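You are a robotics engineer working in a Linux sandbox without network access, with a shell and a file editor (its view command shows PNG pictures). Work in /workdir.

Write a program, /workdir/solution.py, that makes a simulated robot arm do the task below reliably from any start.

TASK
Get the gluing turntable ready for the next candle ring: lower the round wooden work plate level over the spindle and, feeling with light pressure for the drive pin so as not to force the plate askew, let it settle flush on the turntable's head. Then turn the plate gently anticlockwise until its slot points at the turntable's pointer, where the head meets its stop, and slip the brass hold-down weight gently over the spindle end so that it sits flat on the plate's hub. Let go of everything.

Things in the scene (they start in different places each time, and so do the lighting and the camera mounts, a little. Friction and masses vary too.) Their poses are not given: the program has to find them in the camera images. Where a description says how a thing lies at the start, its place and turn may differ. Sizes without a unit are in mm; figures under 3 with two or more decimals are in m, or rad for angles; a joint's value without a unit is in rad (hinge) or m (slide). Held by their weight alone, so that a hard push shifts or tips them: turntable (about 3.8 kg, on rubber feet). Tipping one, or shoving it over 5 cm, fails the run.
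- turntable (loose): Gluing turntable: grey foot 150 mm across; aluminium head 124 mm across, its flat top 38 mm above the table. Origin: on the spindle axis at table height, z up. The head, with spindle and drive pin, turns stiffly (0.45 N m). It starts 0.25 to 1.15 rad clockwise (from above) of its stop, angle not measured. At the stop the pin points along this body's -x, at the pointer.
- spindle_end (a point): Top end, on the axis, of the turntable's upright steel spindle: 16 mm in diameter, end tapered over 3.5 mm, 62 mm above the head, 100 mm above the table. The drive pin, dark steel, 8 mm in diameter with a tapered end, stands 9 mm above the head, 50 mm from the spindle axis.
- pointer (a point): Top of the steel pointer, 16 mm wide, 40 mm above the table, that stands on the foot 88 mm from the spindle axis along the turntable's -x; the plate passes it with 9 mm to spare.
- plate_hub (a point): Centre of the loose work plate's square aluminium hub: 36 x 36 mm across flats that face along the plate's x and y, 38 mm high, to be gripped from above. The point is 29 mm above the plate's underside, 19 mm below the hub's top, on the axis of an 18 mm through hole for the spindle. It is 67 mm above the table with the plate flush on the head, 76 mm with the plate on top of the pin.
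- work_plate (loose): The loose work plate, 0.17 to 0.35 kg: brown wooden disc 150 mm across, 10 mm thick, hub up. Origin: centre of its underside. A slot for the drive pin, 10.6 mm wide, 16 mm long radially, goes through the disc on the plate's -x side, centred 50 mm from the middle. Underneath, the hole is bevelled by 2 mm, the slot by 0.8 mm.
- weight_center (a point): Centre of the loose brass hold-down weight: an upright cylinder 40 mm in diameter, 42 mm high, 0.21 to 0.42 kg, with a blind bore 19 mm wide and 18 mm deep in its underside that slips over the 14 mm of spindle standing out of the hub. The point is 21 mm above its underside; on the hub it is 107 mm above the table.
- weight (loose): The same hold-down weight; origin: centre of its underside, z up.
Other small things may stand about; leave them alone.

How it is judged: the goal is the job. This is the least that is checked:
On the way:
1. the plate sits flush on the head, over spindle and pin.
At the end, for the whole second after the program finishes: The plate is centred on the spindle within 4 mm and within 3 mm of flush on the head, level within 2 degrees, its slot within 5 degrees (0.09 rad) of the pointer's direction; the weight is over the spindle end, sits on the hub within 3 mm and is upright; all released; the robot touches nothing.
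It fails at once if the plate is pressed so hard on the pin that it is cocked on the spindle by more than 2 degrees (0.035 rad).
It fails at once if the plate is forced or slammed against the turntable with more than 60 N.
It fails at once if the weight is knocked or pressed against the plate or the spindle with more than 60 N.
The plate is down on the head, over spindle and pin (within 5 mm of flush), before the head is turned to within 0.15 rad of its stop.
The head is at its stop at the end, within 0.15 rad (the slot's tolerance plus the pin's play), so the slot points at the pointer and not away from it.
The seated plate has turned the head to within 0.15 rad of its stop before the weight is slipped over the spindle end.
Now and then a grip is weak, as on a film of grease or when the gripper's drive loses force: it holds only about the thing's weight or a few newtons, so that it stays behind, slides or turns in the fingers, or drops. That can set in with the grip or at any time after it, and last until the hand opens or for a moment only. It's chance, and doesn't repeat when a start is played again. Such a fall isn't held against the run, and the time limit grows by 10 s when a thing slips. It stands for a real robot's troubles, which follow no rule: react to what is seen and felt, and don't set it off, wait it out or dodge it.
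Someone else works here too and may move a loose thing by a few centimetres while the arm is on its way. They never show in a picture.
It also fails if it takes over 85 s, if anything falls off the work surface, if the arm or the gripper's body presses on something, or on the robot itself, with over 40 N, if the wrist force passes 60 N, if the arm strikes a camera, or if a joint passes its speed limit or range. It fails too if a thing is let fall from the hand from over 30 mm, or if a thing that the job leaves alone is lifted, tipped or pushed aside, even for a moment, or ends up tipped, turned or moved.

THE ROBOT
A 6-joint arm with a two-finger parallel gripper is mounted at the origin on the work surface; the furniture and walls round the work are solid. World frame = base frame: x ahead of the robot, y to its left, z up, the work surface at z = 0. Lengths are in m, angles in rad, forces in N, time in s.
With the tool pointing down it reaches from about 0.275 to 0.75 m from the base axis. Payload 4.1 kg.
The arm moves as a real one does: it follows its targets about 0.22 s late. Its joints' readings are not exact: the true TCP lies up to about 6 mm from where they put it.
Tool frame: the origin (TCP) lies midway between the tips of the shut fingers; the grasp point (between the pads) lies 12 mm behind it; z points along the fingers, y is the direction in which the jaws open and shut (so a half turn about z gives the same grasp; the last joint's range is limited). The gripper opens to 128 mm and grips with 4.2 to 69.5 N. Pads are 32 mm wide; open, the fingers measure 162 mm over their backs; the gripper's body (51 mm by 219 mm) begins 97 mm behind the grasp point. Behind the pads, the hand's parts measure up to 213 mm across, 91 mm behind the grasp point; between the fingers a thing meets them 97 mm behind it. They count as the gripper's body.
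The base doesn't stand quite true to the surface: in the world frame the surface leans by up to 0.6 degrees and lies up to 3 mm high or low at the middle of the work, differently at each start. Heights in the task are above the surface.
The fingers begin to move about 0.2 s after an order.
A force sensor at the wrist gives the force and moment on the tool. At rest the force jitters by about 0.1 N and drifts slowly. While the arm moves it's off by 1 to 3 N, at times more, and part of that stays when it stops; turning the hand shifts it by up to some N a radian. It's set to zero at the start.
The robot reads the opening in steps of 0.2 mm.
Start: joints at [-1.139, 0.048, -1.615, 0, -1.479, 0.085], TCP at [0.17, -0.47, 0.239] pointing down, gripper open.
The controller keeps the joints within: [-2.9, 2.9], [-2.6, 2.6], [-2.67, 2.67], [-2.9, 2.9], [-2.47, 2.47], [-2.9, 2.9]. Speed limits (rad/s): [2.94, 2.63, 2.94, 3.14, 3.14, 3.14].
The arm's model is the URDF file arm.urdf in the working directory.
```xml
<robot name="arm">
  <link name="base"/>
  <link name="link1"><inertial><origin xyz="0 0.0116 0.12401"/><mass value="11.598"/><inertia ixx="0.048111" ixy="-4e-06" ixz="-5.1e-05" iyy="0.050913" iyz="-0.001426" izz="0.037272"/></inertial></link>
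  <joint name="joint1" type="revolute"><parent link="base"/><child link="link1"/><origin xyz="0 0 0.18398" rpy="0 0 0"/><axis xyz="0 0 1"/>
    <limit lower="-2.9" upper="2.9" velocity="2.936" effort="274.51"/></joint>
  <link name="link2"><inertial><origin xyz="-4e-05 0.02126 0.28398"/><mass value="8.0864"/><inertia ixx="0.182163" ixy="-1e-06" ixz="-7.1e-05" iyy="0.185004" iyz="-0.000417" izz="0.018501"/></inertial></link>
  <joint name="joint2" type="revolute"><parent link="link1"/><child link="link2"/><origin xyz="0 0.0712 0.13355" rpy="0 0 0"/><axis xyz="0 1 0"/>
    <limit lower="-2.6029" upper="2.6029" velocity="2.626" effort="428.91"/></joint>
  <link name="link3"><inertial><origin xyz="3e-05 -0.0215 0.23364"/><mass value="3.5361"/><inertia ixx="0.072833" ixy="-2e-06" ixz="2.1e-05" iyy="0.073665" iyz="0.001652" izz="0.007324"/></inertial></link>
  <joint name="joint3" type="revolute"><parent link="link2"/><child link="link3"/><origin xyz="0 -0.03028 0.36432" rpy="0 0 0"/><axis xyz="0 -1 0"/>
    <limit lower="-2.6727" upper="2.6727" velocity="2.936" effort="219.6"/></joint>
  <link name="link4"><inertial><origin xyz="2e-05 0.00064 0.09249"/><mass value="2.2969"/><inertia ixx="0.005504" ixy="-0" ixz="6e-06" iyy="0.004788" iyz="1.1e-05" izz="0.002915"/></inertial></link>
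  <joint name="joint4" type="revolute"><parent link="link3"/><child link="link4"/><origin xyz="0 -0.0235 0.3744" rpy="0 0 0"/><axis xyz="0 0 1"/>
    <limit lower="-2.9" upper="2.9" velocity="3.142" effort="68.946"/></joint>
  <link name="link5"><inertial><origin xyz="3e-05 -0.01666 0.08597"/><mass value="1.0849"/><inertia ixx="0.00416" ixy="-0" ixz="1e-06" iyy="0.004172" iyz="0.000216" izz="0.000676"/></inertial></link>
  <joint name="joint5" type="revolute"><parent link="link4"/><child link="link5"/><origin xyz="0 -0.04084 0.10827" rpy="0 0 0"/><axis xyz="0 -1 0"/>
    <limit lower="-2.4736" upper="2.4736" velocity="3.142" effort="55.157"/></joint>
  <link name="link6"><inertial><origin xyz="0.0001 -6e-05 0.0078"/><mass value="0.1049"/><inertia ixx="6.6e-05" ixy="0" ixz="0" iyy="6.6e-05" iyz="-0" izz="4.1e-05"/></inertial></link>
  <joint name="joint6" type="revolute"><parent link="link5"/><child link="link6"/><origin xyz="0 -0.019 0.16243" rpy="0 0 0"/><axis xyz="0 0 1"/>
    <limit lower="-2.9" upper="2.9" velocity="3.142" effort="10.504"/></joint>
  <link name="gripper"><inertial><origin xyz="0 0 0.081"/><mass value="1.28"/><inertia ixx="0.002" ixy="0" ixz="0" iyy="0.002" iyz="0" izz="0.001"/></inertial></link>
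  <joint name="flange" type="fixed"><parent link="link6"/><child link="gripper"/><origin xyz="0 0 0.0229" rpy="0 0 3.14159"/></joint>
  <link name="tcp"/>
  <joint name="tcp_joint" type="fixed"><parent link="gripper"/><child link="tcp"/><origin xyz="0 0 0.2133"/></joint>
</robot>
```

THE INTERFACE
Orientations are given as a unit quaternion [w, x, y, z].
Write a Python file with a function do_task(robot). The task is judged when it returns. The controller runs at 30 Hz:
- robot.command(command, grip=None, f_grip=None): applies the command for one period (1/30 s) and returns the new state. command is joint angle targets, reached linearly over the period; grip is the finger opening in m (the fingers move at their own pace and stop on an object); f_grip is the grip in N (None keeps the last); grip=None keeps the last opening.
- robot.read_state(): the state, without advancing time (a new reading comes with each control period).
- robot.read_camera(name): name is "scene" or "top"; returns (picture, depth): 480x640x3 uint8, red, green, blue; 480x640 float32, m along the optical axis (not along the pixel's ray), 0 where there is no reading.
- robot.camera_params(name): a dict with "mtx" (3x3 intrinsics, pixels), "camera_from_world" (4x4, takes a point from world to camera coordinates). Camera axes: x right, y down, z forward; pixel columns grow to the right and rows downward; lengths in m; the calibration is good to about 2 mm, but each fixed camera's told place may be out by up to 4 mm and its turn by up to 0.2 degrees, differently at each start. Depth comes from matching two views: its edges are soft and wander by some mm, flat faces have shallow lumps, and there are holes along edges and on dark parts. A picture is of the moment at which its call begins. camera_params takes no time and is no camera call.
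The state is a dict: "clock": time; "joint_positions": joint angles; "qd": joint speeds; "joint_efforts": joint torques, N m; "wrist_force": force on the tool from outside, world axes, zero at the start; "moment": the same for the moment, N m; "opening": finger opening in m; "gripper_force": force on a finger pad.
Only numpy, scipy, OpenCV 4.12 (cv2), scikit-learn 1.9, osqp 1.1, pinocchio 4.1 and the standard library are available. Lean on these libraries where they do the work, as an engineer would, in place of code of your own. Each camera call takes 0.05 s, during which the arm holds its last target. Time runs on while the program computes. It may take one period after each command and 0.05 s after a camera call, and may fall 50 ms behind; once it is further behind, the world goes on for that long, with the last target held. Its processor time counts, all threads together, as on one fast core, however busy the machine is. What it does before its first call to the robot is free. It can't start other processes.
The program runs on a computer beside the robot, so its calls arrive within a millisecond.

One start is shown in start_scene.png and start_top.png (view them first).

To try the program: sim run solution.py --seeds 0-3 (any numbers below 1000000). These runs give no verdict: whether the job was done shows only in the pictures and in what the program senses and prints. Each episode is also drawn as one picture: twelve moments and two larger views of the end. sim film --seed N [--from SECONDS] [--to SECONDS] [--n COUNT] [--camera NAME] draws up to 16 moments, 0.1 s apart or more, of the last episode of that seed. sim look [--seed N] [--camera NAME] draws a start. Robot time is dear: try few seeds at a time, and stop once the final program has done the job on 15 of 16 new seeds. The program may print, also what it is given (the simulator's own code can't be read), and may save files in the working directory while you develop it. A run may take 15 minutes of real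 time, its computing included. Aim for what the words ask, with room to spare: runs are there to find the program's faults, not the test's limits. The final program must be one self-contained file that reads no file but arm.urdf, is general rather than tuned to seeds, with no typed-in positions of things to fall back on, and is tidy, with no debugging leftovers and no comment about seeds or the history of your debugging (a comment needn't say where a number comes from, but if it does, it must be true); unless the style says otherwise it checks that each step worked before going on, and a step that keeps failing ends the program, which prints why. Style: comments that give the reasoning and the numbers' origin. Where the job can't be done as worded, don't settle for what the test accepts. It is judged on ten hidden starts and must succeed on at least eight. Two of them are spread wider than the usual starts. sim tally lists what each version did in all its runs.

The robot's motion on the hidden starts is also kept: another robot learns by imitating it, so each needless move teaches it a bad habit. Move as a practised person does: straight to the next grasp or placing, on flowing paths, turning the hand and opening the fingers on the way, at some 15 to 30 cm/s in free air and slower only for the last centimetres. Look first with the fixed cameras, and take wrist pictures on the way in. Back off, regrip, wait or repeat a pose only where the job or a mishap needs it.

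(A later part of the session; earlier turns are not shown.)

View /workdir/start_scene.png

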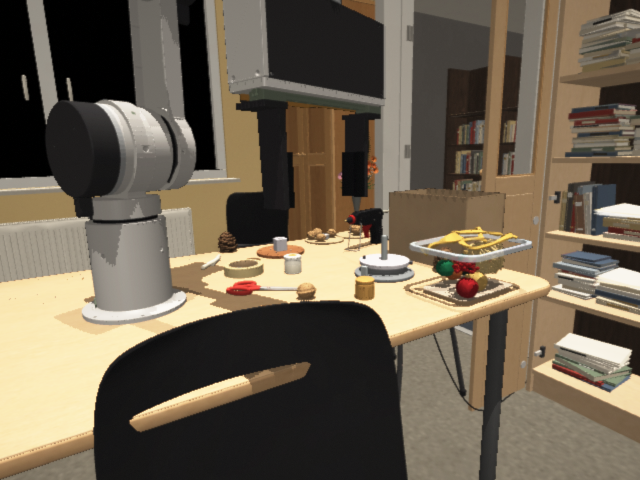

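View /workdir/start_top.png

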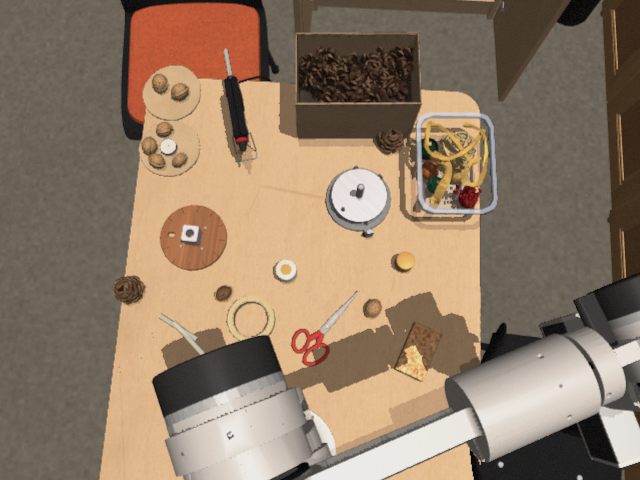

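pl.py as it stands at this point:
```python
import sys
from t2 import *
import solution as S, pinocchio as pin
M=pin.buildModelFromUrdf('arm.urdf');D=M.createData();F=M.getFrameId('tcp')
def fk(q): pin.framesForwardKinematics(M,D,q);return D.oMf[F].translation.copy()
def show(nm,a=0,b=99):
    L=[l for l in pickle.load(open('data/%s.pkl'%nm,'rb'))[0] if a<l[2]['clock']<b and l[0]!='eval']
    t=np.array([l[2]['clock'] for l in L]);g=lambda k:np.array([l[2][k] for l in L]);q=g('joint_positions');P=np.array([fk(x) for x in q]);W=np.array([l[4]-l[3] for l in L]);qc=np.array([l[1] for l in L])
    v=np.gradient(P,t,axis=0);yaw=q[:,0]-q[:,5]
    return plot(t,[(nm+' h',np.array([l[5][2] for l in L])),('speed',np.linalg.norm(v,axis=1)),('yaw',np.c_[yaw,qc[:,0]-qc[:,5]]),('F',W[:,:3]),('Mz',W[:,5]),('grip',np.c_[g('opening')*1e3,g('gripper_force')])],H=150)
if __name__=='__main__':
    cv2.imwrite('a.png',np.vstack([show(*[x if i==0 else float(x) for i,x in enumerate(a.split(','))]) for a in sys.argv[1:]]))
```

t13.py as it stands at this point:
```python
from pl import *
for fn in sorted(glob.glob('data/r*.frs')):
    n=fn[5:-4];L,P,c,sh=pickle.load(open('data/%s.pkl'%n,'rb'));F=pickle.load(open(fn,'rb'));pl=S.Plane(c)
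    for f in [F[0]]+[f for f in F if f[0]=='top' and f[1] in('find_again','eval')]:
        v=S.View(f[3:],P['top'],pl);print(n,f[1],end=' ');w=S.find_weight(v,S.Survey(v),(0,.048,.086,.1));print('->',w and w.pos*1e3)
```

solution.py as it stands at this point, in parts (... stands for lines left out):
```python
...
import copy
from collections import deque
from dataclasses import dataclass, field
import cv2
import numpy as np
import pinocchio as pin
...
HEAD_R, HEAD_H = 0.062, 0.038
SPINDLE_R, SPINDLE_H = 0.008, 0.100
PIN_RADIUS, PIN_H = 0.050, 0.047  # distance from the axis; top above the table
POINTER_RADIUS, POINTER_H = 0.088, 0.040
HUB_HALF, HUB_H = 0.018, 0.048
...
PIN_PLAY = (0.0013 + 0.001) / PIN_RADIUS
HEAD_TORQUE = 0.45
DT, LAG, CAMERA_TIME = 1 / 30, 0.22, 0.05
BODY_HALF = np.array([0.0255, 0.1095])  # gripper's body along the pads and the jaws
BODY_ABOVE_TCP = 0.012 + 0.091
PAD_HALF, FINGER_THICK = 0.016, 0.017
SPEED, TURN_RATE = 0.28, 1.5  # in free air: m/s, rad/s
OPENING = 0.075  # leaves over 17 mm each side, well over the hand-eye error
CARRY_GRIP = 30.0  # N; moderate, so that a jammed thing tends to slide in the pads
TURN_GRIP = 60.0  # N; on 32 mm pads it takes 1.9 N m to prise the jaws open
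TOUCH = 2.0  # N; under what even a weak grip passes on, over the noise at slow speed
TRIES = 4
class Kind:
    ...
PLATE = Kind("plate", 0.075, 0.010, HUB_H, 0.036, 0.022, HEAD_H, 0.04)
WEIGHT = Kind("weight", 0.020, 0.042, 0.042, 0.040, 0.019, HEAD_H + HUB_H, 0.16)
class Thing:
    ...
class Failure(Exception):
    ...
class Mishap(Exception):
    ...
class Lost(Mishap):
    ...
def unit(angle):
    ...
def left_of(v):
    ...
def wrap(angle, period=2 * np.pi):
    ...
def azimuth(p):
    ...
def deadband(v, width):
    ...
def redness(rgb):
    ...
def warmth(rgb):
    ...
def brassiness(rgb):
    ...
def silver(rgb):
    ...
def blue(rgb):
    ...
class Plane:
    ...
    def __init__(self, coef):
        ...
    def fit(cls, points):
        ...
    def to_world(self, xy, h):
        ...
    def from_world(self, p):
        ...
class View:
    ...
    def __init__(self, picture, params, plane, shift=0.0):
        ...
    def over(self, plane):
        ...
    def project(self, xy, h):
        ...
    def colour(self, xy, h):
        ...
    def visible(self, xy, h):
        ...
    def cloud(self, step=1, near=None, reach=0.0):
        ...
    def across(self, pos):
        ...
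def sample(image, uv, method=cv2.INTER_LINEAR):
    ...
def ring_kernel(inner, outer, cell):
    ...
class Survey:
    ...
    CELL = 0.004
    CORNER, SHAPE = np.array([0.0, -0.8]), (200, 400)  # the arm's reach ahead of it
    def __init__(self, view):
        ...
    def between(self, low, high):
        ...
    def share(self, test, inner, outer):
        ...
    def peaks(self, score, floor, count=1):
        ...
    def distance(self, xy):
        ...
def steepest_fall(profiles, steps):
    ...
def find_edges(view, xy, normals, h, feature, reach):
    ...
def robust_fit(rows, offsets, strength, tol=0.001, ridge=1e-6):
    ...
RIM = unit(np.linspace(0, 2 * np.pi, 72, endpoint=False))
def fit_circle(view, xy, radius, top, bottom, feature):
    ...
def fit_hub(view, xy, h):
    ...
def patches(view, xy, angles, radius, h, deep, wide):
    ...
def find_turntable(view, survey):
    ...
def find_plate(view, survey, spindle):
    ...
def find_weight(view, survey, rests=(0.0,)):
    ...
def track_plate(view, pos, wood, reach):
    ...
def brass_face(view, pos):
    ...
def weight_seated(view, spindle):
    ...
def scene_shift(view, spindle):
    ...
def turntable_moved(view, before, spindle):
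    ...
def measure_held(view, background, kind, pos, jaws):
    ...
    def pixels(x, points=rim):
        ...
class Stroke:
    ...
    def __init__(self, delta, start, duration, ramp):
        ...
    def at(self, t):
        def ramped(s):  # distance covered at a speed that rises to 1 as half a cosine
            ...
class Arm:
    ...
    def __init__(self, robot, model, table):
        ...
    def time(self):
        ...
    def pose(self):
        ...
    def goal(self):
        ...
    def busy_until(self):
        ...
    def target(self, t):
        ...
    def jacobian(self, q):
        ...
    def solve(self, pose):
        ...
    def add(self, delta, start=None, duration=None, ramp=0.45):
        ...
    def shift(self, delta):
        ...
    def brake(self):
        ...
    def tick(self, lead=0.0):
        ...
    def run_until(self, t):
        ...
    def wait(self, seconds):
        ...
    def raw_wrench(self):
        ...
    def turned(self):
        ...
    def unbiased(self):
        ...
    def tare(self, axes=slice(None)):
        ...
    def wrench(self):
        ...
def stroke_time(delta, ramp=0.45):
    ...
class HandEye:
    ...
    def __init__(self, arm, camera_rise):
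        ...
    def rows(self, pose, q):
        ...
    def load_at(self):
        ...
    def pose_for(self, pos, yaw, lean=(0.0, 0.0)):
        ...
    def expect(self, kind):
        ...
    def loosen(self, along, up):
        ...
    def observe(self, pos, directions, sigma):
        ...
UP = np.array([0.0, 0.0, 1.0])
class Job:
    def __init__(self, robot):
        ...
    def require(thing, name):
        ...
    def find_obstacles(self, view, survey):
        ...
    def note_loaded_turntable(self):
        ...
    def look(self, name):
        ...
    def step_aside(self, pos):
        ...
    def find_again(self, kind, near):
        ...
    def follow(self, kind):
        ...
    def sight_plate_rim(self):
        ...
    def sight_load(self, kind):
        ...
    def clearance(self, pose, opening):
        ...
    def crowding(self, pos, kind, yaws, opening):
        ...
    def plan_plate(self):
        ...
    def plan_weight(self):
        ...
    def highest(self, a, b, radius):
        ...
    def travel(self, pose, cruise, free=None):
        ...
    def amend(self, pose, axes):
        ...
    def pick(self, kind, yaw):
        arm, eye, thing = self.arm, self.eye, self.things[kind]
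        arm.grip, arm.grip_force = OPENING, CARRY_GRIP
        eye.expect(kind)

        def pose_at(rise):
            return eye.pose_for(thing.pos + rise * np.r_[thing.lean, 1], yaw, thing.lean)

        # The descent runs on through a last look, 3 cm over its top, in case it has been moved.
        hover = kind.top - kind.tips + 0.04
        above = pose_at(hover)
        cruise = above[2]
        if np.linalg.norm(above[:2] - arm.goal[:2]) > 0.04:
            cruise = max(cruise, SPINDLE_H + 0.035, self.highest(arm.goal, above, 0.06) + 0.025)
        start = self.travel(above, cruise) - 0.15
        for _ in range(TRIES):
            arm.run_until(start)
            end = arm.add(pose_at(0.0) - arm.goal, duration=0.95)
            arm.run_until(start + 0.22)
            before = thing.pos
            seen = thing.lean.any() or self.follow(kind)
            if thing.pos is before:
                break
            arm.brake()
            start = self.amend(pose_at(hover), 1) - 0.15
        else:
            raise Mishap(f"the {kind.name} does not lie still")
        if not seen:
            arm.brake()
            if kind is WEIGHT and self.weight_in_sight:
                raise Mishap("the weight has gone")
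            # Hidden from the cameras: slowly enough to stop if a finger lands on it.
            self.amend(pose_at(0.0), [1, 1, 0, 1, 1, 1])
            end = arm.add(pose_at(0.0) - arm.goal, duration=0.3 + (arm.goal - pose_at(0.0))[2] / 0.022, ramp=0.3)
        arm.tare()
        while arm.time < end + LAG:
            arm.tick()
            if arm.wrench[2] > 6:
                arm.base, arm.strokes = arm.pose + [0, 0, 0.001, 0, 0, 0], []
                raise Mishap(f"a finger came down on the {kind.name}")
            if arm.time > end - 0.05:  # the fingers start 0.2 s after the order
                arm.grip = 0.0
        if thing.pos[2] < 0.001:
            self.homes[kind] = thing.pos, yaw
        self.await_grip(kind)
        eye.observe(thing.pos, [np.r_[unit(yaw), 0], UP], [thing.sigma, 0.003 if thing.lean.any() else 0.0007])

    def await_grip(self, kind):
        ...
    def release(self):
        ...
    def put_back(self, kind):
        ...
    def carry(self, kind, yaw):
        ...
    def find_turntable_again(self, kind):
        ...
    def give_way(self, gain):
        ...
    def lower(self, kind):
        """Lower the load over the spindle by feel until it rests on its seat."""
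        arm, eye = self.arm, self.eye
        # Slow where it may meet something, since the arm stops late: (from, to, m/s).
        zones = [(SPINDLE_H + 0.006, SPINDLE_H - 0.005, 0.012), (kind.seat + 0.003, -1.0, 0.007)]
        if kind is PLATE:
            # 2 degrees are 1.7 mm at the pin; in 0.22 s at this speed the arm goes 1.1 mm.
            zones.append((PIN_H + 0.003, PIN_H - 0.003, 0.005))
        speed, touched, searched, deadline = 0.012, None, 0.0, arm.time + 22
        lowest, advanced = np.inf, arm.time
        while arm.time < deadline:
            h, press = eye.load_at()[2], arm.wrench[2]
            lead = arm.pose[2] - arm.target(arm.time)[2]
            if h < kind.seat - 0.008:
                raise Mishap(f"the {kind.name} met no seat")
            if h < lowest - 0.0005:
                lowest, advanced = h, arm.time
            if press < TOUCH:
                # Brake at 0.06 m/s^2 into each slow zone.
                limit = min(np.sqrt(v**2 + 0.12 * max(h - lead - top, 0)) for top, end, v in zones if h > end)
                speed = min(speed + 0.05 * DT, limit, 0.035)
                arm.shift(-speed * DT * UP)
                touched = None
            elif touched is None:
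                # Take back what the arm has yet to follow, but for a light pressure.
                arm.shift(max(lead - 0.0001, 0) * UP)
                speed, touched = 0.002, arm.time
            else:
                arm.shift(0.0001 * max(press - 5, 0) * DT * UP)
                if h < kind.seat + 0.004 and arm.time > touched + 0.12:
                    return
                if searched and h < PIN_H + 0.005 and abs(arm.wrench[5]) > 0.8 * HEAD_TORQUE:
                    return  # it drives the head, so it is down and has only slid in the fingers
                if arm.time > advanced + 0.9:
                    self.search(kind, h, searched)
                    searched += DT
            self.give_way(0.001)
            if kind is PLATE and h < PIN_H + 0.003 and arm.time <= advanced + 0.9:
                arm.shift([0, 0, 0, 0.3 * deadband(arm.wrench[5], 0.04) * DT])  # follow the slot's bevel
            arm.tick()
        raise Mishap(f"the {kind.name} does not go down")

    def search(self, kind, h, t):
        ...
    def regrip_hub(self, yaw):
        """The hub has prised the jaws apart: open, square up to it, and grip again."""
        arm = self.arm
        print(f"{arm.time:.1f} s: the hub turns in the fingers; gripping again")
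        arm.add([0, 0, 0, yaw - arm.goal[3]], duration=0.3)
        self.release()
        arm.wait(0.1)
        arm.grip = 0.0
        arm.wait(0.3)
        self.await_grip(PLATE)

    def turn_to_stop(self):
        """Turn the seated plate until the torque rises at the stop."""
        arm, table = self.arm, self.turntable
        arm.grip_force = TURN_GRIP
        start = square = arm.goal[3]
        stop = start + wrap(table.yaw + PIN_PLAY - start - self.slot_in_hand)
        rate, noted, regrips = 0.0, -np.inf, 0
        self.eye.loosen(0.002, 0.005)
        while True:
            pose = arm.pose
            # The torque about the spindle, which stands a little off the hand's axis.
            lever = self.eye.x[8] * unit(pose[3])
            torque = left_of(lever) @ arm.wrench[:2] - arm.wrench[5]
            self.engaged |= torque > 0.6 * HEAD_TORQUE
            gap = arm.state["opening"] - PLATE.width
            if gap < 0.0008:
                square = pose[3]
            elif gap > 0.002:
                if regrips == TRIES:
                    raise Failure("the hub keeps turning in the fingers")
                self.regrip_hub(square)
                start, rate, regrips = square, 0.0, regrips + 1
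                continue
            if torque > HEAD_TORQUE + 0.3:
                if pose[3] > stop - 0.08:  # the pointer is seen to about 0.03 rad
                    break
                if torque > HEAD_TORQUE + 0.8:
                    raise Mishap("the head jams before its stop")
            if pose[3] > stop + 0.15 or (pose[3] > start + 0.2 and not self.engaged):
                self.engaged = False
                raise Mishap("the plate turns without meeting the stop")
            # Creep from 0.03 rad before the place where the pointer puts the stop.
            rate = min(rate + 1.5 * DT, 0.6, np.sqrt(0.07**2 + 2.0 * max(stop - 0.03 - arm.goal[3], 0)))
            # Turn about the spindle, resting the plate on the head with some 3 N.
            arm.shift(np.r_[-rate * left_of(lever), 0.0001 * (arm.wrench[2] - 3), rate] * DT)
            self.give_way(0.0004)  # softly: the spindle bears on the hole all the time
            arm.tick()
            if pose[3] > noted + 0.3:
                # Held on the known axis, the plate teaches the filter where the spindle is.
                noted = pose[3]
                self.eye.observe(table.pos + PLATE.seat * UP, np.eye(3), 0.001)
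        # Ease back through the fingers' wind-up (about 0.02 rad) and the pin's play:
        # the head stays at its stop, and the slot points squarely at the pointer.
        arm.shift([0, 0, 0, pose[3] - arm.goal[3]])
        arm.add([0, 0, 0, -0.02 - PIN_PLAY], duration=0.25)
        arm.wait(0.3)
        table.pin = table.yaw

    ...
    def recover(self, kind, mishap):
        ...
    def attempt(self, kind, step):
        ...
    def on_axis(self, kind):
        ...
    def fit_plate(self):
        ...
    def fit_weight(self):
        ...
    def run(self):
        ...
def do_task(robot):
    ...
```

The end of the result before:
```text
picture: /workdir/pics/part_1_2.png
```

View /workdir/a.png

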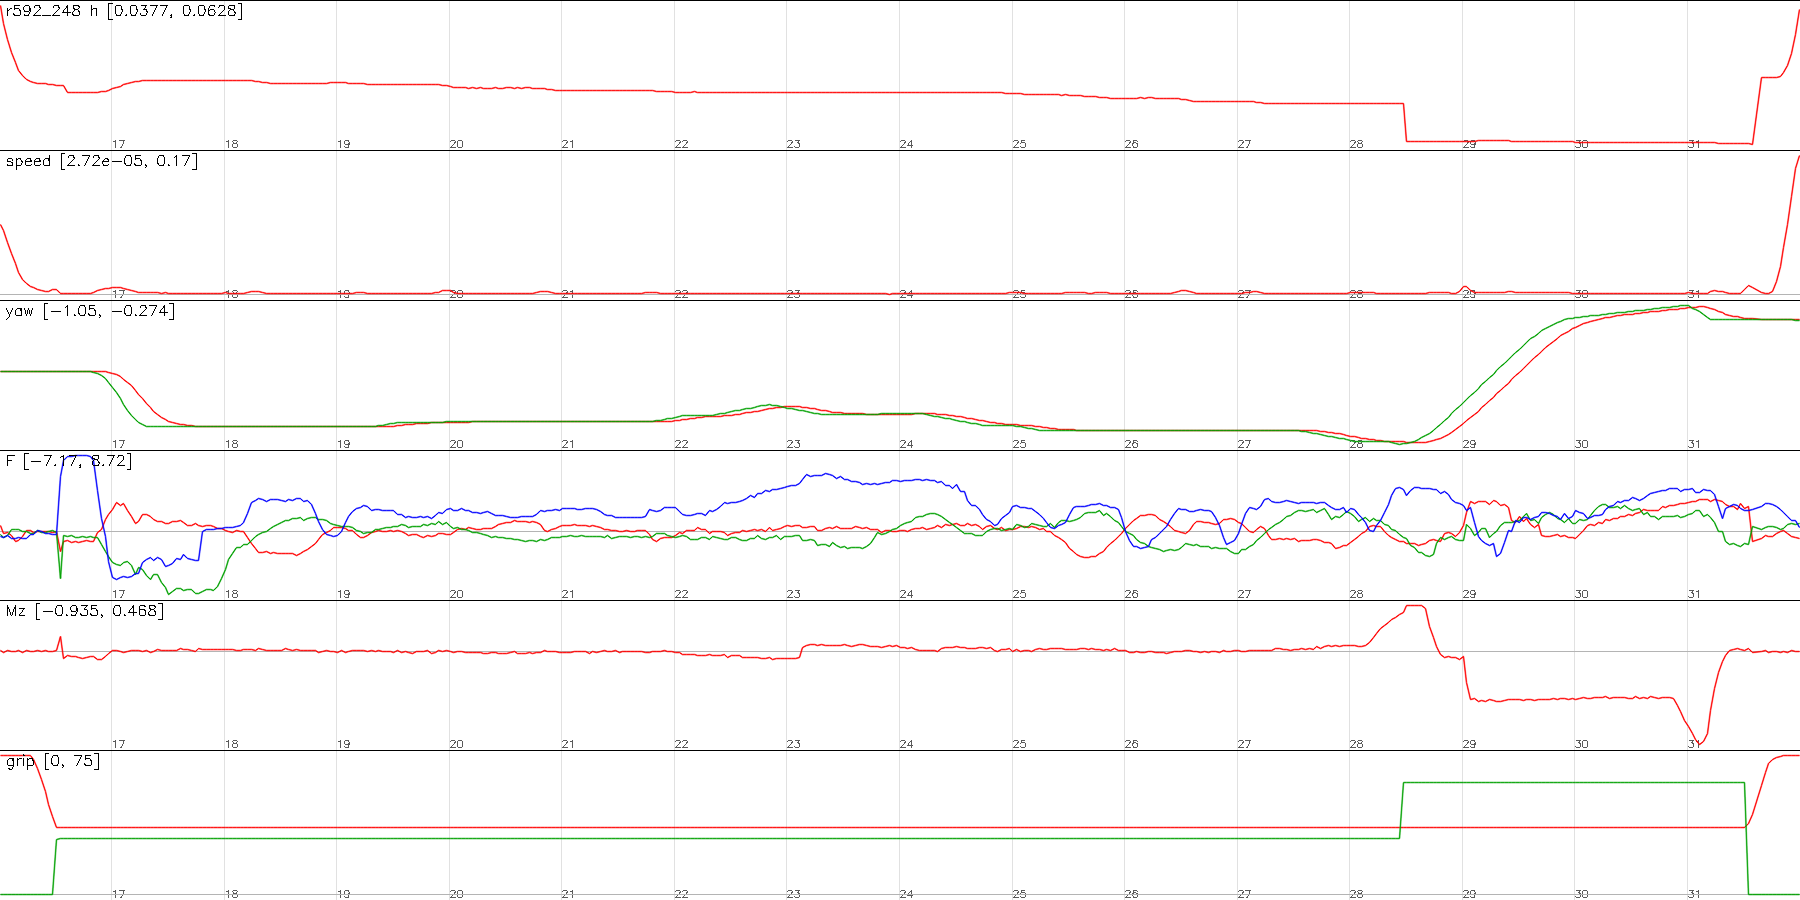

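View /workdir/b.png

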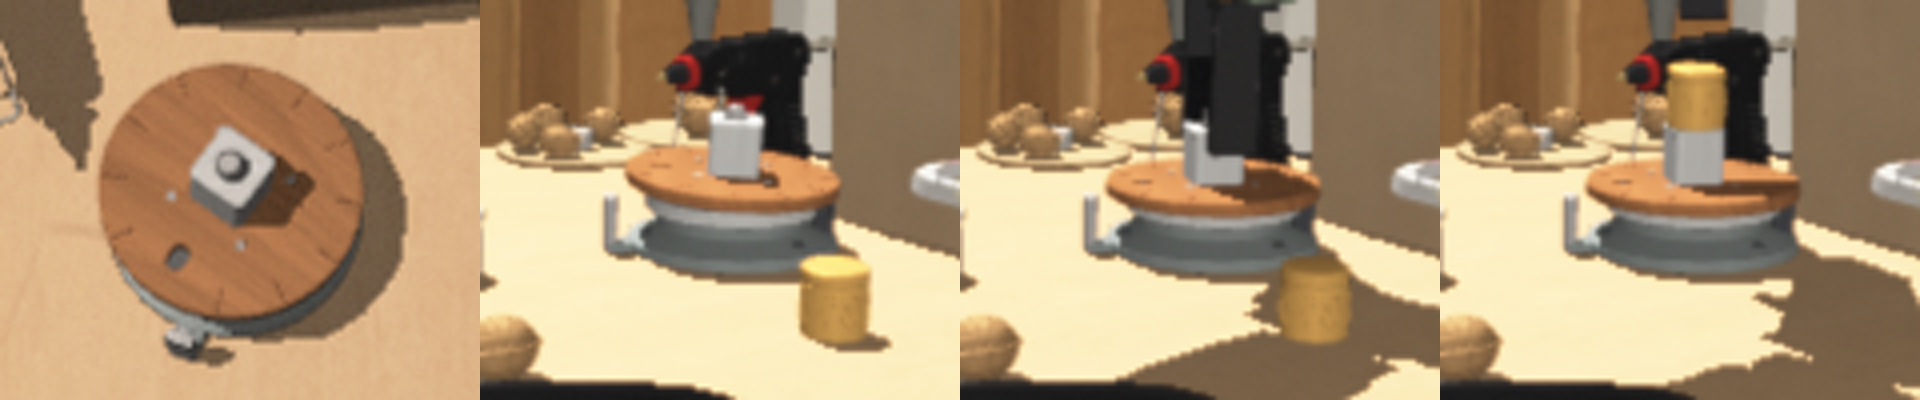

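```bash
cd /workdir; cat > e6.py <<'E'
exec(open('ed.py').read())
rep('''                    return  # it drives the head, so it is down and has only slid in the fingers
''','''                    # The pin is in the slot, yet the height is wrong: the plate has slid or
                    # tilted in the fingers. Let go, so that its own weight settles it flush.
                    self.regrip_hub(arm.pose[3] + np.sign(arm.wrench[5]) * PIN_PLAY)
                    return
''')
rep('''        """The hub has prised the jaws apart: open, square up to it, and grip again."""
        arm = self.arm
        print(f"{arm.time:.1f} s: the hub turns in the fingers; gripping again")
        arm.add([0, 0, 0, yaw - arm.goal[3]], duration=0.3)
        self.release()
        arm.wait(0.1)
''','''        """Let go of the plate on the spindle, and grip it again at this yaw."""
        arm = self.arm
        print(f"{arm.time:.1f} s: the hub has shifted in the fingers; gripping again")
        arm.add([0, 0, 0, yaw - arm.goal[3]], duration=0.3)
        self.release()
        arm.wait(0.1)
''')
rep('''            elif gap > 0.002:
''','''            elif gap > 0.002:  # the square hub prises the jaws of a weak grip apart
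''')
rep('''        arm.brake()
        near = self.eye.load_at()
        threaded''','''        arm.brake()
        arm.shift(np.clip(arm.pose[2] - arm.target(arm.time)[2], 0, 0.008) * UP)  # go no lower
        near = self.eye.load_at()
        threaded''')
open('solution.py','w').write(s)
E
python e6.py; sed -n '/^class Job/,$p' solution.py; awk 'length>110' solution.py | wc -l; cat > t14.py <<'E'
from pl import *
import copy
for fn in sorted(glob.glob('data/r*.frs')):
    n=fn[5:-4];L,P,c,sh=pickle.load(open('data/%s.pkl'%n,'rb'));F=pickle.load(open(fn,'rb'));pl=S.Plane(c);v=S.View(F[0][3:],P['top'],pl);t=S.find_turntable(v,S.Survey(v)).pos
    bg=S.View(F[1][3:],P['scene'],pl,sh['scene']);f=[f for f in F if f[0]=='scene' and f[1]=='carry'][0];o=[]
    for du,dz in((0,0),(6,0),(-6,0),(0,.015),(0,-.015),(4,.01)):
        d=np.roll(f[4],du,1);o.append(int(S.turntable_moved(S.View((f[3],np.where(d>0,d+dz,0).astype(np.float32)),P['scene'],pl,sh['scene']),bg,t)))
    print(n,o)
E
python t14.py
```

```text
class Job:
    def __init__(self, robot):
        model = pin.buildModelFromUrdf("arm.urdf")
        self.robot = robot
        self.params = {name: robot.camera_params(name) for name in ("top", "scene")}
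        top = View(robot.read_camera("top"), self.params["top"], Plane([0, 0, 0]))
        points, _ = top.cloud(step=4)
        self.table = Plane.fit(points[(np.abs(points[:, 2]) < 0.025) & (np.hypot(*points[:, :2].T) < 0.8)])
        top = top.over(self.table)
        survey = Survey(top)
        self.turntable = self.require(find_turntable(top, survey), "turntable")
        self.things = {PLATE: self.require(find_plate(top, survey, self.turntable.pos), "plate"),
                       WEIGHT: self.require(find_weight(top, survey), "weight")}
        plate, weight = self.things[PLATE].pos, self.things[WEIGHT].pos
        self.wood = np.median(redness(top.colour(plate[:2] + 0.062 * RIM, PLATE.thick)))
        self.obstacles = self.find_obstacles(top, survey)

        picture = robot.read_camera("scene")
        self.shifts = {"top": 0.0}
        self.shifts["scene"] = scene_shift(View(picture, self.params["scene"], self.table), self.turntable.pos)
        self.background = View(picture, self.params["scene"], self.table, self.shifts["scene"])
        self.turntable_view = self.background
        face = brass_face(self.background, weight)
        self.weight_in_sight = face is not None
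        # A half cylinder's points lie about 2/3 of its radius in front of its axis.
        behind = 2 / 3 * WEIGHT.radius * unit(azimuth(weight[:2] - self.background.eye[:2]))
        self.face_to_centre = weight[:2] - face if self.weight_in_sight else behind

        self.arm = Arm(robot, model, self.table)
        # The table is within 3 mm of z = 0, so most of its seen height is the camera's error.
        middle = (plate + weight + self.turntable.pos)[:2] / 3
        self.eye = HandEye(self.arm, 0.8 * self.table.to_world(middle, 0.0)[2])
        self.slot_in_hand = 0.0  # the slot's direction less the hand's yaw
        self.homes = {}  # where each thing last lay on the table, and the hand's yaw there
        self.engaged = False  # whether the plate has been felt to drive the head

    @staticmethod
    def require(thing, name):
        if thing is None:
            raise Failure(f"the {name} is not to be seen lying as it can be gripped")
        return thing

    def find_obstacles(self, view, survey):
        """Points on all that stands about, without the robot and the job's own things."""
        keep = (survey.h > 0.015) & (survey.distance([0, 0]) > 0.22)
        keep &= survey.distance(self.turntable.pos[:2]) > 0.1
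        keep &= survey.distance(self.things[PLATE].pos[:2]) > 0.05
        keep &= survey.distance(self.things[WEIGHT].pos[:2]) > 0.032
        points = survey.points[keep][::2]
        # Depth smears along the arm's edges: drop what is next to something over 25 cm high.
        nearest = cv2.erode(np.where(view.depth > 0, view.depth, np.float32(9)), np.ones((11, 11)))
        uv, distance = view.project(points[:, :2], points[:, 2])
        u, v = np.clip(uv.round(), 0, np.array(nearest.shape[::-1]) - 1).astype(int).T
        return points[points[:, 2] + distance - nearest[v, u] < 0.25]

    def note_loaded_turntable(self):
        """Add the seated plate, its hub and the pointer to the obstacles."""
        table = self.turntable
        rings = (PLATE.radius, HEAD_H + PLATE.thick), (1.4 * HUB_HALF, WEIGHT.seat)
        parts = [np.c_[table.pos[:2] + r * RIM, np.full(len(RIM), h)] for r, h in rings]
        pointer = table.pos[:2] + POINTER_RADIUS * unit(table.yaw) + 0.008 * RIM
        self.obstacles = np.vstack([self.obstacles, *parts, np.c_[pointer, np.full(len(RIM), POINTER_H)]])

    # ---- looking

    def look(self, name):
        # The target is held during the call, so it is sent half that time ahead.
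        self.arm.tick(lead=CAMERA_TIME / 2)
        return View(self.robot.read_camera(name), self.params[name], self.table, self.shifts[name])

    def step_aside(self, pos):
        """After a mishap: swing the arm out of the top camera's way and survey."""
        arm, bearing = self.arm, azimuth(pos)
        swing = bearing + (0.7 if bearing < 0.1 else -0.8)
        yaw = np.clip(arm.goal[3], swing - 2.7, swing + 2.7)
        aside = np.r_[0.42 * unit(swing), 0.17, yaw, 0, 0]
        self.travel(aside, aside[2], free=SPINDLE_H + 0.01)
        arm.run_until(arm.busy_until + LAG)
        view = self.look("top")
        return view, Survey(view)

    def find_again(self, kind, near):
        """Find a thing that has slipped, and the turntable that it may have struck."""
        view, survey = self.step_aside(near)
        if kind is PLATE:
            self.turntable = find_turntable(view, survey) or self.turntable
            thing = find_plate(view, survey, self.turntable.pos)
        else:
            thing = find_weight(view, survey, (0.0, HEAD_H + PLATE.thick, WEIGHT.seat, SPINDLE_H))
        self.things[kind] = self.require(thing, kind.name)
        self.turntable_view = self.look("scene")
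        self.weight_in_sight = brass_face(self.turntable_view, self.things[WEIGHT].pos) is not None

    def follow(self, kind):
        """Look whether a thing that lies under the hand has been moved. False if unseen."""
        thing = self.things[kind]
        if kind is PLATE:
            found = track_plate(self.look("top"), thing.pos, self.wood, 0.06)
            xy = None if found is None else found[0]
        else:
            face = brass_face(self.look("scene"), thing.pos)
            xy = None if face is None else face + self.face_to_centre
        if xy is not None and np.linalg.norm(xy - thing.pos[:2]) > 0.005:
            thing.pos, thing.sigma = np.r_[xy, thing.pos[2]], 0.003
        return xy is not None

    def sight_plate_rim(self):
        view = self.look("top")
        pos = self.eye.load_at()
        found = track_plate(view, pos, self.wood, 0.015)
        if found is not None:
            xy, normals = found
            # Rim points share their errors, so a quarter turn of them counts as about 1 mm.
            weights, axes = np.linalg.eigh(normals.T @ normals)
            sigma = np.maximum(0.0035 / np.sqrt(weights + 1e-3), 0.001)
            # Taken at a wrong height, the plate appears shifted along the line of sight.
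            slant = (xy - view.eye[:2]) / (view.eye[2] - pos[2])
            self.eye.observe(np.r_[xy, pos[2]], np.c_[axes.T, axes.T @ slant], sigma)

    def sight_load(self, kind):
        """Measure the load over the spindle. Returns False if the turntable has moved."""
        view = self.look("scene")
        pos = self.eye.load_at()
        found = measure_held(view, self.background, kind, pos, left_of(unit(self.arm.pose[3])))
        if found is not None:
            seen, tilt = found
            slid = abs(seen[2] - pos[2]) > 0.004 or np.linalg.norm((seen - pos)[:2]) > 0.005
            self.eye.loosen(*((0.008, 0.015) if slid else (0.001, 0.0005)))
            self.eye.observe(seen, [np.r_[view.across(pos), 0], UP], [0.0008, 0.0015])
            # It needs 1 cm of pad on it, and its middle between the pads.
            along, _, up = self.eye.x[8:]
            if abs(tilt) > kind.max_tilt or kind.top + up < 0.01 or abs(along) > PAD_HALF - 0.002:
                raise Mishap(f"the {kind.name} has shifted in the fingers")
        return not turntable_moved(view, self.turntable_view, self.turntable.pos)

    # ---- planning

    def clearance(self, pose, opening):
        """The least gap between the hand at a pose and the things that stand about."""
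        p = self.obstacles[np.linalg.norm(self.obstacles[:, :2] - pose[:2], axis=1) < 0.16] - pose[:3]
        if len(p) < 5:
            return 0.05
        pads = unit(pose[3])
        local = np.abs(p[:, :2] @ np.c_[pads, left_of(pads)])
        boxes = (BODY_HALF, BODY_ABOVE_TCP), ([PAD_HALF, opening / 2 + FINGER_THICK], 0.0)
        gaps = np.min([np.c_[local - half, low - p[:, 2]].max(1) for half, low in boxes], axis=0)
        return np.partition(gaps, 3)[3]  # the very nearest points are depth noise

    def crowding(self, pos, kind, yaws, opening):
        """A cost, in rad of needless turning, for passing within 2 cm of something."""
        if np.abs(np.asarray(yaws) - azimuth(pos)).max() > 2.72:  # the last joint ends at 2.9
            return 1e3
        gap = min(self.clearance(np.r_[pos + kind.tips * UP, yaw], opening) for yaw in yaws)
        return 400 * max(0.02 - gap, 0)

    def plan_plate(self):
        """Of the grasps on the hub's flats, the one with least turning that stays clear."""
        plate, table = self.things[PLATE], self.turntable
        seat, sweep = table.pos + PLATE.seat * UP, wrap(table.yaw - table.pin) + PIN_PLAY
        plans = []
        for grasp in wrap(plate.yaw, np.pi / 2) + np.arange(-3, 4) * np.pi / 2:
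            cost = 0.5 * abs(grasp - self.arm.goal[3]) + self.crowding(plate.pos, PLATE, [grasp], OPENING)
            for turn in wrap(table.pin - plate.yaw) + np.array([-2, 0, 2]) * np.pi:
                yaws = grasp + turn + np.linspace(-0.1, sweep + 0.05, 6)
                plans.append((cost + abs(turn) + self.crowding(seat, PLATE, yaws, OPENING), grasp, turn))
        _, grasp, turn = min(plans)
        return grasp, grasp + turn

    def plan_weight(self):
        """Yaws for gripping and placing the weight.

        It is placed with the pads across the scene camera's sight: that camera then
        measures its offset along the pads, and the jaws centre it the other way.
        """
        weight, seat = self.things[WEIGHT], self.turntable.pos + WEIGHT.seat * UP
        now, across = self.arm.goal[3], azimuth(self.background.across(seat))
        plans = []
        for place in wrap(across, np.pi) + np.array([-1, 0, 1]) * np.pi:
            cost = self.crowding(seat, WEIGHT, [place], OPENING)
            for grasp in place + np.arange(-8, 9) * np.pi / 12:
                turning = abs(grasp - now) + 1.3 * abs(place - grasp)
                plans.append((cost + turning + self.crowding(weight.pos, WEIGHT, [grasp], OPENING), grasp, place))
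        return min(plans)[1:]

    def highest(self, a, b, radius):
        """The height of the tallest thing within a radius of the line from a to b."""
        p, line = self.obstacles[:, :2] - a[:2], b[:2] - a[:2]
        along = np.clip(p @ line / max(line @ line, 1e-9), 0, 1)
        h = self.obstacles[np.linalg.norm(p - along[:, None] * line, axis=1) < radius, 2]
        return np.sort(h)[-4] if len(h) >= 4 else 0.0

    def travel(self, pose, cruise, free=None):
        """One arc to a pose: up to the cruising height, across, and down.

        The hand sets off across once it is above the height `free`.
        Returns the time at which it has got across.
        """
        arm, here = self.arm, self.arm.goal
        start, across = arm.time, (pose - here) * [1, 1, 0, 1, 1, 1]
        if cruise > here[2]:
            rise = Stroke(cruise - here[2], start, stroke_time(np.r_[0, 0, cruise - here[2], 0], 0.35), 0.35)
            arm.add(rise.delta * UP, start, rise.end - start, rise.ramp)
            free = min(cruise - 0.035 if free is None else free, cruise - 0.001)
            while here[2] + rise.at(start) < free:
                start += DT
        end = arm.add(across, start)
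        if cruise < here[2]:
            arm.add((cruise - here[2]) * UP, start, end - start)
        if pose[2] < cruise:
            arm.add((pose[2] - cruise) * UP, max(end - 0.45, start), ramp=0.35)
        return end

    def amend(self, pose, axes):
        """Blend a correction of the goal into the motion under way."""
        delta = (pose - self.arm.goal) * axes
        return self.arm.add(delta) if np.abs(delta).max() > 1e-4 else self.arm.time

    # ---- gripping

    def pick(self, kind, yaw):
        arm, eye, thing = self.arm, self.eye, self.things[kind]
        arm.grip, arm.grip_force = OPENING, CARRY_GRIP
        eye.expect(kind)

        def pose_at(rise):
            return eye.pose_for(thing.pos + rise * np.r_[thing.lean, 1], yaw, thing.lean)

        # The descent runs on through a last look, 3 cm over its top, in case it has been moved.
        hover = kind.top - kind.tips + 0.04
        above = pose_at(hover)
        cruise = above[2]
        if np.linalg.norm(above[:2] - arm.goal[:2]) > 0.04:
            cruise = max(cruise, SPINDLE_H + 0.035, self.highest(arm.goal, above, 0.06) + 0.025)
        start = self.travel(above, cruise) - 0.15
        for _ in range(TRIES):
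            arm.run_until(start)
            end = arm.add(pose_at(0.0) - arm.goal, duration=0.95)
            arm.run_until(start + 0.22)
            before = thing.pos
            seen = thing.lean.any() or self.follow(kind)
            if thing.pos is before:
                break
            arm.brake()
            start = self.amend(pose_at(hover), 1) - 0.15
        else:
            raise Mishap(f"the {kind.name} does not lie still")
        if not seen:
            arm.brake()
            if kind is WEIGHT and self.weight_in_sight:
                raise Mishap("the weight has gone")
            # Hidden from the cameras: slowly enough to stop if a finger lands on it.
            self.amend(pose_at(0.0), [1, 1, 0, 1, 1, 1])
            end = arm.add(pose_at(0.0) - arm.goal, duration=0.3 + (arm.goal - pose_at(0.0))[2] / 0.022, ramp=0.3)
        arm.tare()
        while arm.time < end + LAG:
            arm.tick()
            if arm.wrench[2] > 6:
                arm.base, arm.strokes = arm.pose + [0, 0, 0.001, 0, 0, 0], []
                raise Mishap(f"a finger came down on the {kind.name}")
            if arm.time > end - 0.05:  # the fingers start 0.2 s after the order
                arm.grip = 0.0
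        if thing.pos[2] < 0.001:
            self.homes[kind] = thing.pos, yaw
        self.await_grip(kind)
        eye.observe(thing.pos, [np.r_[unit(yaw), 0], UP], [thing.sigma, 0.003 if thing.lean.any() else 0.0007])

    def await_grip(self, kind):
        arm, deadline = self.arm, self.arm.time + 1.2
        openings = deque(maxlen=3)
        while arm.time < deadline:
            arm.tick()
            openings.append(arm.state["opening"])
            if len(openings) == 3 and np.ptp(openings) < 0.0003 and abs(openings[-1] - kind.width) < 0.002:
                arm.load = kind
                return
        raise Mishap(f"the fingers did not close on the {kind.name}")

    def release(self):
        """Open the hand; it may rise as soon as the pads have parted from the load."""
        arm = self.arm
        held, deadline = arm.state["opening"], arm.time + 1.0
        arm.load, arm.grip = None, OPENING
        while arm.state["opening"] < min(held + 0.002, OPENING - 0.002):
            arm.tick()
            if arm.time > deadline:
                raise Failure("the fingers do not open")

    def put_back(self, kind):
        """Stand a badly held thing on the table where it came from, to grip it anew."""
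        arm = self.arm
        spot, yaw = self.homes[kind]
        cruise = self.eye.pose_for(spot + (SPINDLE_H + 0.03) * UP, yaw)[2]
        self.travel(self.eye.pose_for(spot + 0.03 * UP, yaw), cruise, cruise - 0.005)
        arm.run_until(arm.busy_until + LAG)
        arm.tare()
        # A tilted thing touches with its edge first; pressing on lays it flat.
        while arm.wrench[2] < 10 and self.eye.load_at()[2] > -0.003:
            arm.shift(-UP * DT * (0.008 if arm.wrench[2] > TOUCH else 0.015))
            arm.tick()
        arm.shift((arm.pose[2] - arm.goal[2]) * UP)
        self.things[kind] = Thing(self.eye.load_at() * [1, 1, 0], arm.pose[3] + self.slot_in_hand, sigma=0.003)

    # ---- placing

    def carry(self, kind, yaw):
        """Bring the load to just over the spindle end, measuring it on the way."""
        arm, eye = self.arm, self.eye
        for _ in range(TRIES):
            over = self.turntable.pos + SPINDLE_H * UP
            # High enough for a load that has slid to the finger tips to clear the spindle.
            here = eye.load_at()
            height = max(SPINDLE_H + 0.028, self.highest(here, over, kind.radius + 0.01) + 0.015)
            cruise = eye.pose_for(over * [1, 1, 0] + height * UP, yaw)[2]
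            # It sets off while still rising, unless it starts close beside the spindle.
            close = np.linalg.norm((over - here)[:2]) < kind.radius + 0.085
            beside = SPINDLE_H if close else HEAD_H + PLATE.thick
            beside = max(beside, self.highest(here, here + 0.06 * np.r_[unit(azimuth(over - here)), 0], kind.radius + 0.01))
            arrival = self.travel(eye.pose_for(over + 0.028 * UP, yaw), cruise, cruise - height + beside + 0.015)
            if kind is PLATE:
                # Over the turntable the arm may hide the plate from above, so look early too.
                for when in (arm.time + 0.5, arrival - 0.55, arrival - 0.05):
                    arm.run_until(when)
                    self.sight_plate_rim()
                self.amend(eye.pose_for(over, yaw), [1, 1, 0, 0, 0, 0])
            arm.run_until(arrival)
            arm.add(eye.pose_for(over + 0.013 * UP, yaw) - arm.goal, duration=0.6)
            arm.run_until(arrival + 0.25)
            if self.sight_load(kind):
                end = arm.add(eye.pose_for(over + 0.008 * UP, yaw) - arm.goal, duration=0.45)
                arm.run_until(end - 0.1)
                arm.tare()
                return
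            yaw += self.find_turntable_again(kind)
        raise Failure("the turntable keeps moving")

    def find_turntable_again(self, kind):
        """Find the moved turntable. Returns the angle by which the load must turn with it."""
        old = self.turntable
        view, survey = self.step_aside(old.pos)
        if kind is PLATE:
            self.turntable = self.require(find_turntable(view, survey), "turntable")
        else:
            plate = track_plate(view, old.pos + HEAD_H * UP, self.wood, 0.08)
            self.turntable = Thing(np.r_[self.require(plate, "turntable")[0], 0.0], old.yaw, old.pin)
        self.turntable_view = self.look("scene")
        return wrap(self.turntable.pin - old.pin)

    def give_way(self, gain):
        """Yield sideways to the spindle, at `gain` m/s for each newton over the noise."""
        self.arm.shift(np.clip(gain * deadband(self.arm.wrench[:2], 1.0), -0.005, 0.005) * DT)

    def lower(self, kind):
        """Lower the load over the spindle by feel until it rests on its seat."""
        arm, eye = self.arm, self.eye
        # Slow where it may meet something, since the arm stops late: (from, to, m/s).
        zones = [(SPINDLE_H + 0.006, SPINDLE_H - 0.005, 0.012), (kind.seat + 0.003, -1.0, 0.007)]
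        if kind is PLATE:
            # 2 degrees are 1.7 mm at the pin; in 0.22 s at this speed the arm goes 1.1 mm.
            zones.append((PIN_H + 0.003, PIN_H - 0.003, 0.005))
        speed, touched, searched, deadline = 0.012, None, 0.0, arm.time + 22
        lowest, advanced = np.inf, arm.time
        while arm.time < deadline:
            h, press = eye.load_at()[2], arm.wrench[2]
            lead = arm.pose[2] - arm.target(arm.time)[2]
            if h < kind.seat - 0.008:
                raise Mishap(f"the {kind.name} met no seat")
            if h < lowest - 0.0005:
                lowest, advanced = h, arm.time
            if press < TOUCH:
                # Brake at 0.06 m/s^2 into each slow zone.
                limit = min(np.sqrt(v**2 + 0.12 * max(h - lead - top, 0)) for top, end, v in zones if h > end)
                speed = min(speed + 0.05 * DT, limit, 0.035)
                arm.shift(-speed * DT * UP)
                touched = None
            elif touched is None:
                # Take back what the arm has yet to follow, but for a light pressure.
                arm.shift(max(lead - 0.0001, 0) * UP)
                speed, touched = 0.002, arm.time
            else:
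                arm.shift(0.0001 * max(press - 5, 0) * DT * UP)
                if h < kind.seat + 0.004 and arm.time > touched + 0.12:
                    return
                if searched and h < PIN_H + 0.005 and abs(arm.wrench[5]) > 0.8 * HEAD_TORQUE:
                    # The pin is in the slot, yet the height is wrong: the plate has slid or
                    # tilted in the fingers. Let go, so that its own weight settles it flush.
                    self.regrip_hub(arm.pose[3] + np.sign(arm.wrench[5]) * PIN_PLAY)
                    return
                if arm.time > advanced + 0.9:
                    self.search(kind, h, searched)
                    searched += DT
            self.give_way(0.001)
            if kind is PLATE and h < PIN_H + 0.003 and arm.time <= advanced + 0.9:
                arm.shift([0, 0, 0, 0.3 * deadband(arm.wrench[5], 0.04) * DT])  # follow the slot's bevel
            arm.tick()
        raise Mishap(f"the {kind.name} does not go down")

    def search(self, kind, h, t):
        """One step, t seconds into feeling for the spindle or the pin under light pressure."""
        if h > SPINDLE_H - 0.006 and t < 6 and np.linalg.norm(self.arm.wrench[:2]) < 10:
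            # A spiral at about 8 mm/s, its turns 3.5 mm apart: less than the taper catches.
            a, b = (np.sqrt(29 * s) for s in (t, t + DT))
            self.arm.shift(0.0035 / (2 * np.pi) * (b * unit(b) - a * unit(a)))
        elif kind is PLATE and h < PIN_H + 0.005 and t < 9:
            # Swings to 0.12 rad on one side, 0.3 on the other, then 0.24 on the first again.
            self.arm.shift([0, 0, 0, (-0.12 if 1 < t < 4.5 else 0.12) * DT])
        else:
            raise Mishap(f"the {kind.name} sticks {1000 * (h - kind.seat):.0f} mm above its seat")

    def regrip_hub(self, yaw):
        """Let go of the plate on the spindle, and grip it again at this yaw."""
        arm = self.arm
        print(f"{arm.time:.1f} s: the hub has shifted in the fingers; gripping again")
        arm.add([0, 0, 0, yaw - arm.goal[3]], duration=0.3)
        self.release()
        arm.wait(0.1)
        arm.grip = 0.0
        arm.wait(0.3)
        self.await_grip(PLATE)

    def turn_to_stop(self):
        """Turn the seated plate until the torque rises at the stop."""
        arm, table = self.arm, self.turntable
        arm.grip_force = TURN_GRIP
        start = square = arm.goal[3]
        stop = start + wrap(table.yaw + PIN_PLAY - start - self.slot_in_hand)
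        rate, noted, regrips = 0.0, -np.inf, 0
        self.eye.loosen(0.002, 0.005)
        while True:
            pose = arm.pose
            # The torque about the spindle, which stands a little off the hand's axis.
            lever = self.eye.x[8] * unit(pose[3])
            torque = left_of(lever) @ arm.wrench[:2] - arm.wrench[5]
            self.engaged |= torque > 0.6 * HEAD_TORQUE
            gap = arm.state["opening"] - PLATE.width
            if gap < 0.0008:
                square = pose[3]
            elif gap > 0.002:  # the square hub prises the jaws of a weak grip apart
                if regrips == TRIES:
                    raise Failure("the hub keeps turning in the fingers")
                self.regrip_hub(square)
                start, rate, regrips = square, 0.0, regrips + 1
                continue
            if torque > HEAD_TORQUE + 0.3:
                if pose[3] > stop - 0.08:  # the pointer is seen to about 0.03 rad
                    break
                if torque > HEAD_TORQUE + 0.8:
                    raise Mishap("the head jams before its stop")
            if pose[3] > stop + 0.15 or (pose[3] > start + 0.2 and not self.engaged):
                self.engaged = False
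                raise Mishap("the plate turns without meeting the stop")
            # Creep from 0.03 rad before the place where the pointer puts the stop.
            rate = min(rate + 1.5 * DT, 0.6, np.sqrt(0.07**2 + 2.0 * max(stop - 0.03 - arm.goal[3], 0)))
            # Turn about the spindle, resting the plate on the head with some 3 N.
            arm.shift(np.r_[-rate * left_of(lever), 0.0001 * (arm.wrench[2] - 3), rate] * DT)
            self.give_way(0.0004)  # softly: the spindle bears on the hole all the time
            arm.tick()
            if pose[3] > noted + 0.3:
                # Held on the known axis, the plate teaches the filter where the spindle is.
                noted = pose[3]
                self.eye.observe(table.pos + PLATE.seat * UP, np.eye(3), 0.001)
        # Ease back through the fingers' wind-up (about 0.02 rad) and the pin's play:
        # the head stays at its stop, and the slot points squarely at the pointer.
        arm.shift([0, 0, 0, pose[3] - arm.goal[3]])
        arm.add([0, 0, 0, -0.02 - PIN_PLAY], duration=0.25)
        arm.wait(0.3)
        table.pin = table.yaw

    # ---- the steps, each tried again after a mishap

    def recover(self, kind, mishap):
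        """Get the thing safely out of the hand, and find out where it lies."""
        print(f"{self.arm.time:.1f} s: {mishap}; trying again")
        arm = self.arm
        arm.brake()
        arm.shift(np.clip(arm.pose[2] - arm.target(arm.time)[2], 0, 0.008) * UP)  # go no lower
        near = self.eye.load_at()
        threaded = np.linalg.norm((near - self.turntable.pos)[:2]) < 0.01 and near[2] < kind.seat + 0.014
        if arm.load and not threaded:
            try:
                self.put_back(kind)
            except Lost:
                arm.brake()
            near = self.eye.load_at()
        self.release()
        # What has stayed behind or has been put down is just under the hand.
        thing = self.things[kind]
        lay = thing.pos
        if np.linalg.norm((near - lay)[:2]) < 0.03 and lay[2] < 0.001:
            self.eye.expect(kind)
            above = self.eye.pose_for(lay + (kind.top - kind.tips + 0.04) * UP, arm.goal[3])
            arm.run_until(self.amend(above, 1) + 0.1)
            if self.follow(kind) and np.linalg.norm(thing.pos - lay) < 0.012:
                return
        self.find_again(kind, near)

    def attempt(self, kind, step):
        for _ in range(TRIES):
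            try:
                return step()
            except Mishap as mishap:
                self.recover(kind, mishap)
        raise Failure(f"the {kind.name} could not be placed in {TRIES} tries")

    def on_axis(self, kind):
        pos = self.things[kind].pos
        return np.linalg.norm((pos - self.turntable.pos)[:2]) < 0.008 and pos[2] > kind.seat - 0.005

    def fit_plate(self):
        plate, table = self.things[PLATE], self.turntable
        threaded = self.on_axis(PLATE)
        # Within 0.07 rad the slot's bevel and the pin's taper let a loose plate drop home.
        seated = threaded and (self.engaged or abs(wrap(plate.yaw - table.pin)) < 0.07)
        if seated:
            table.pin = plate.yaw
        if threaded:
            plate.pos = table.pos + (HEAD_H if seated else PIN_H) * UP
        grasp, place = self.plan_plate()
        self.engaged = seated
        self.pick(PLATE, grasp)
        self.slot_in_hand = plate.yaw - grasp
        if not threaded:
            self.carry(PLATE, place)
        elif not seated:
            # Lift it off the pin and bring the slot over it.
            self.arm.add(0.004 * UP)
            self.arm.run_until(self.arm.add([0, 0, 0, place - grasp], self.arm.time + 0.2) + 0.4)
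            self.arm.tare(axes=2)  # the spindle may be bearing on it sideways
        if not seated:
            self.lower(PLATE)
        self.turn_to_stop()
        self.release()

    def fit_weight(self):
        if self.on_axis(WEIGHT) and self.things[WEIGHT].pos[2] < SPINDLE_H - 0.005:
            return  # it has slipped into place
        grasp, place = self.plan_weight()
        self.pick(WEIGHT, grasp)
        self.carry(WEIGHT, place)
        self.lower(WEIGHT)
        self.release()
        self.arm.run_until(self.arm.add(0.06 * UP) + 0.1)
        if not weight_seated(self.look("scene"), self.turntable.pos):
            raise Mishap("the weight is not seen on the hub")

    def run(self):
        self.attempt(PLATE, self.fit_plate)
        self.note_loaded_turntable()
        self.turntable_view = self.look("scene")
        self.attempt(WEIGHT, self.fit_weight)


def do_task(robot):
    try:
        Job(robot).run()
    except Failure as failure:
        print(f"Stopped: {failure}")
7
r512_199 [0, 1, 1, 1, 1, 1]
r520_157 [0, 1, 1, 1, 1, 1]
r538_281 [0, 1, 1, 1, 1, 1]
r540_249 [0, 1, 1, 1, 1, 1]
r554_152 [0, 1, 1, 1, 1, 1]
r558_180 [0, 1, 1, 1, 1, 1]
r577_138 [0, 1, 1, 1, 1, 1]
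r581_217 [0, 1, 1, 1, 1, 1]
r585_168 [0, 1, 1, 1, 1, 1]
r586_272 [0, 1, 1, 1, 1, 1]
r592_248 [0, 1, 1, 1, 1, 1]
r602_131 [0, 1, 1, 1, 1, 1]
```

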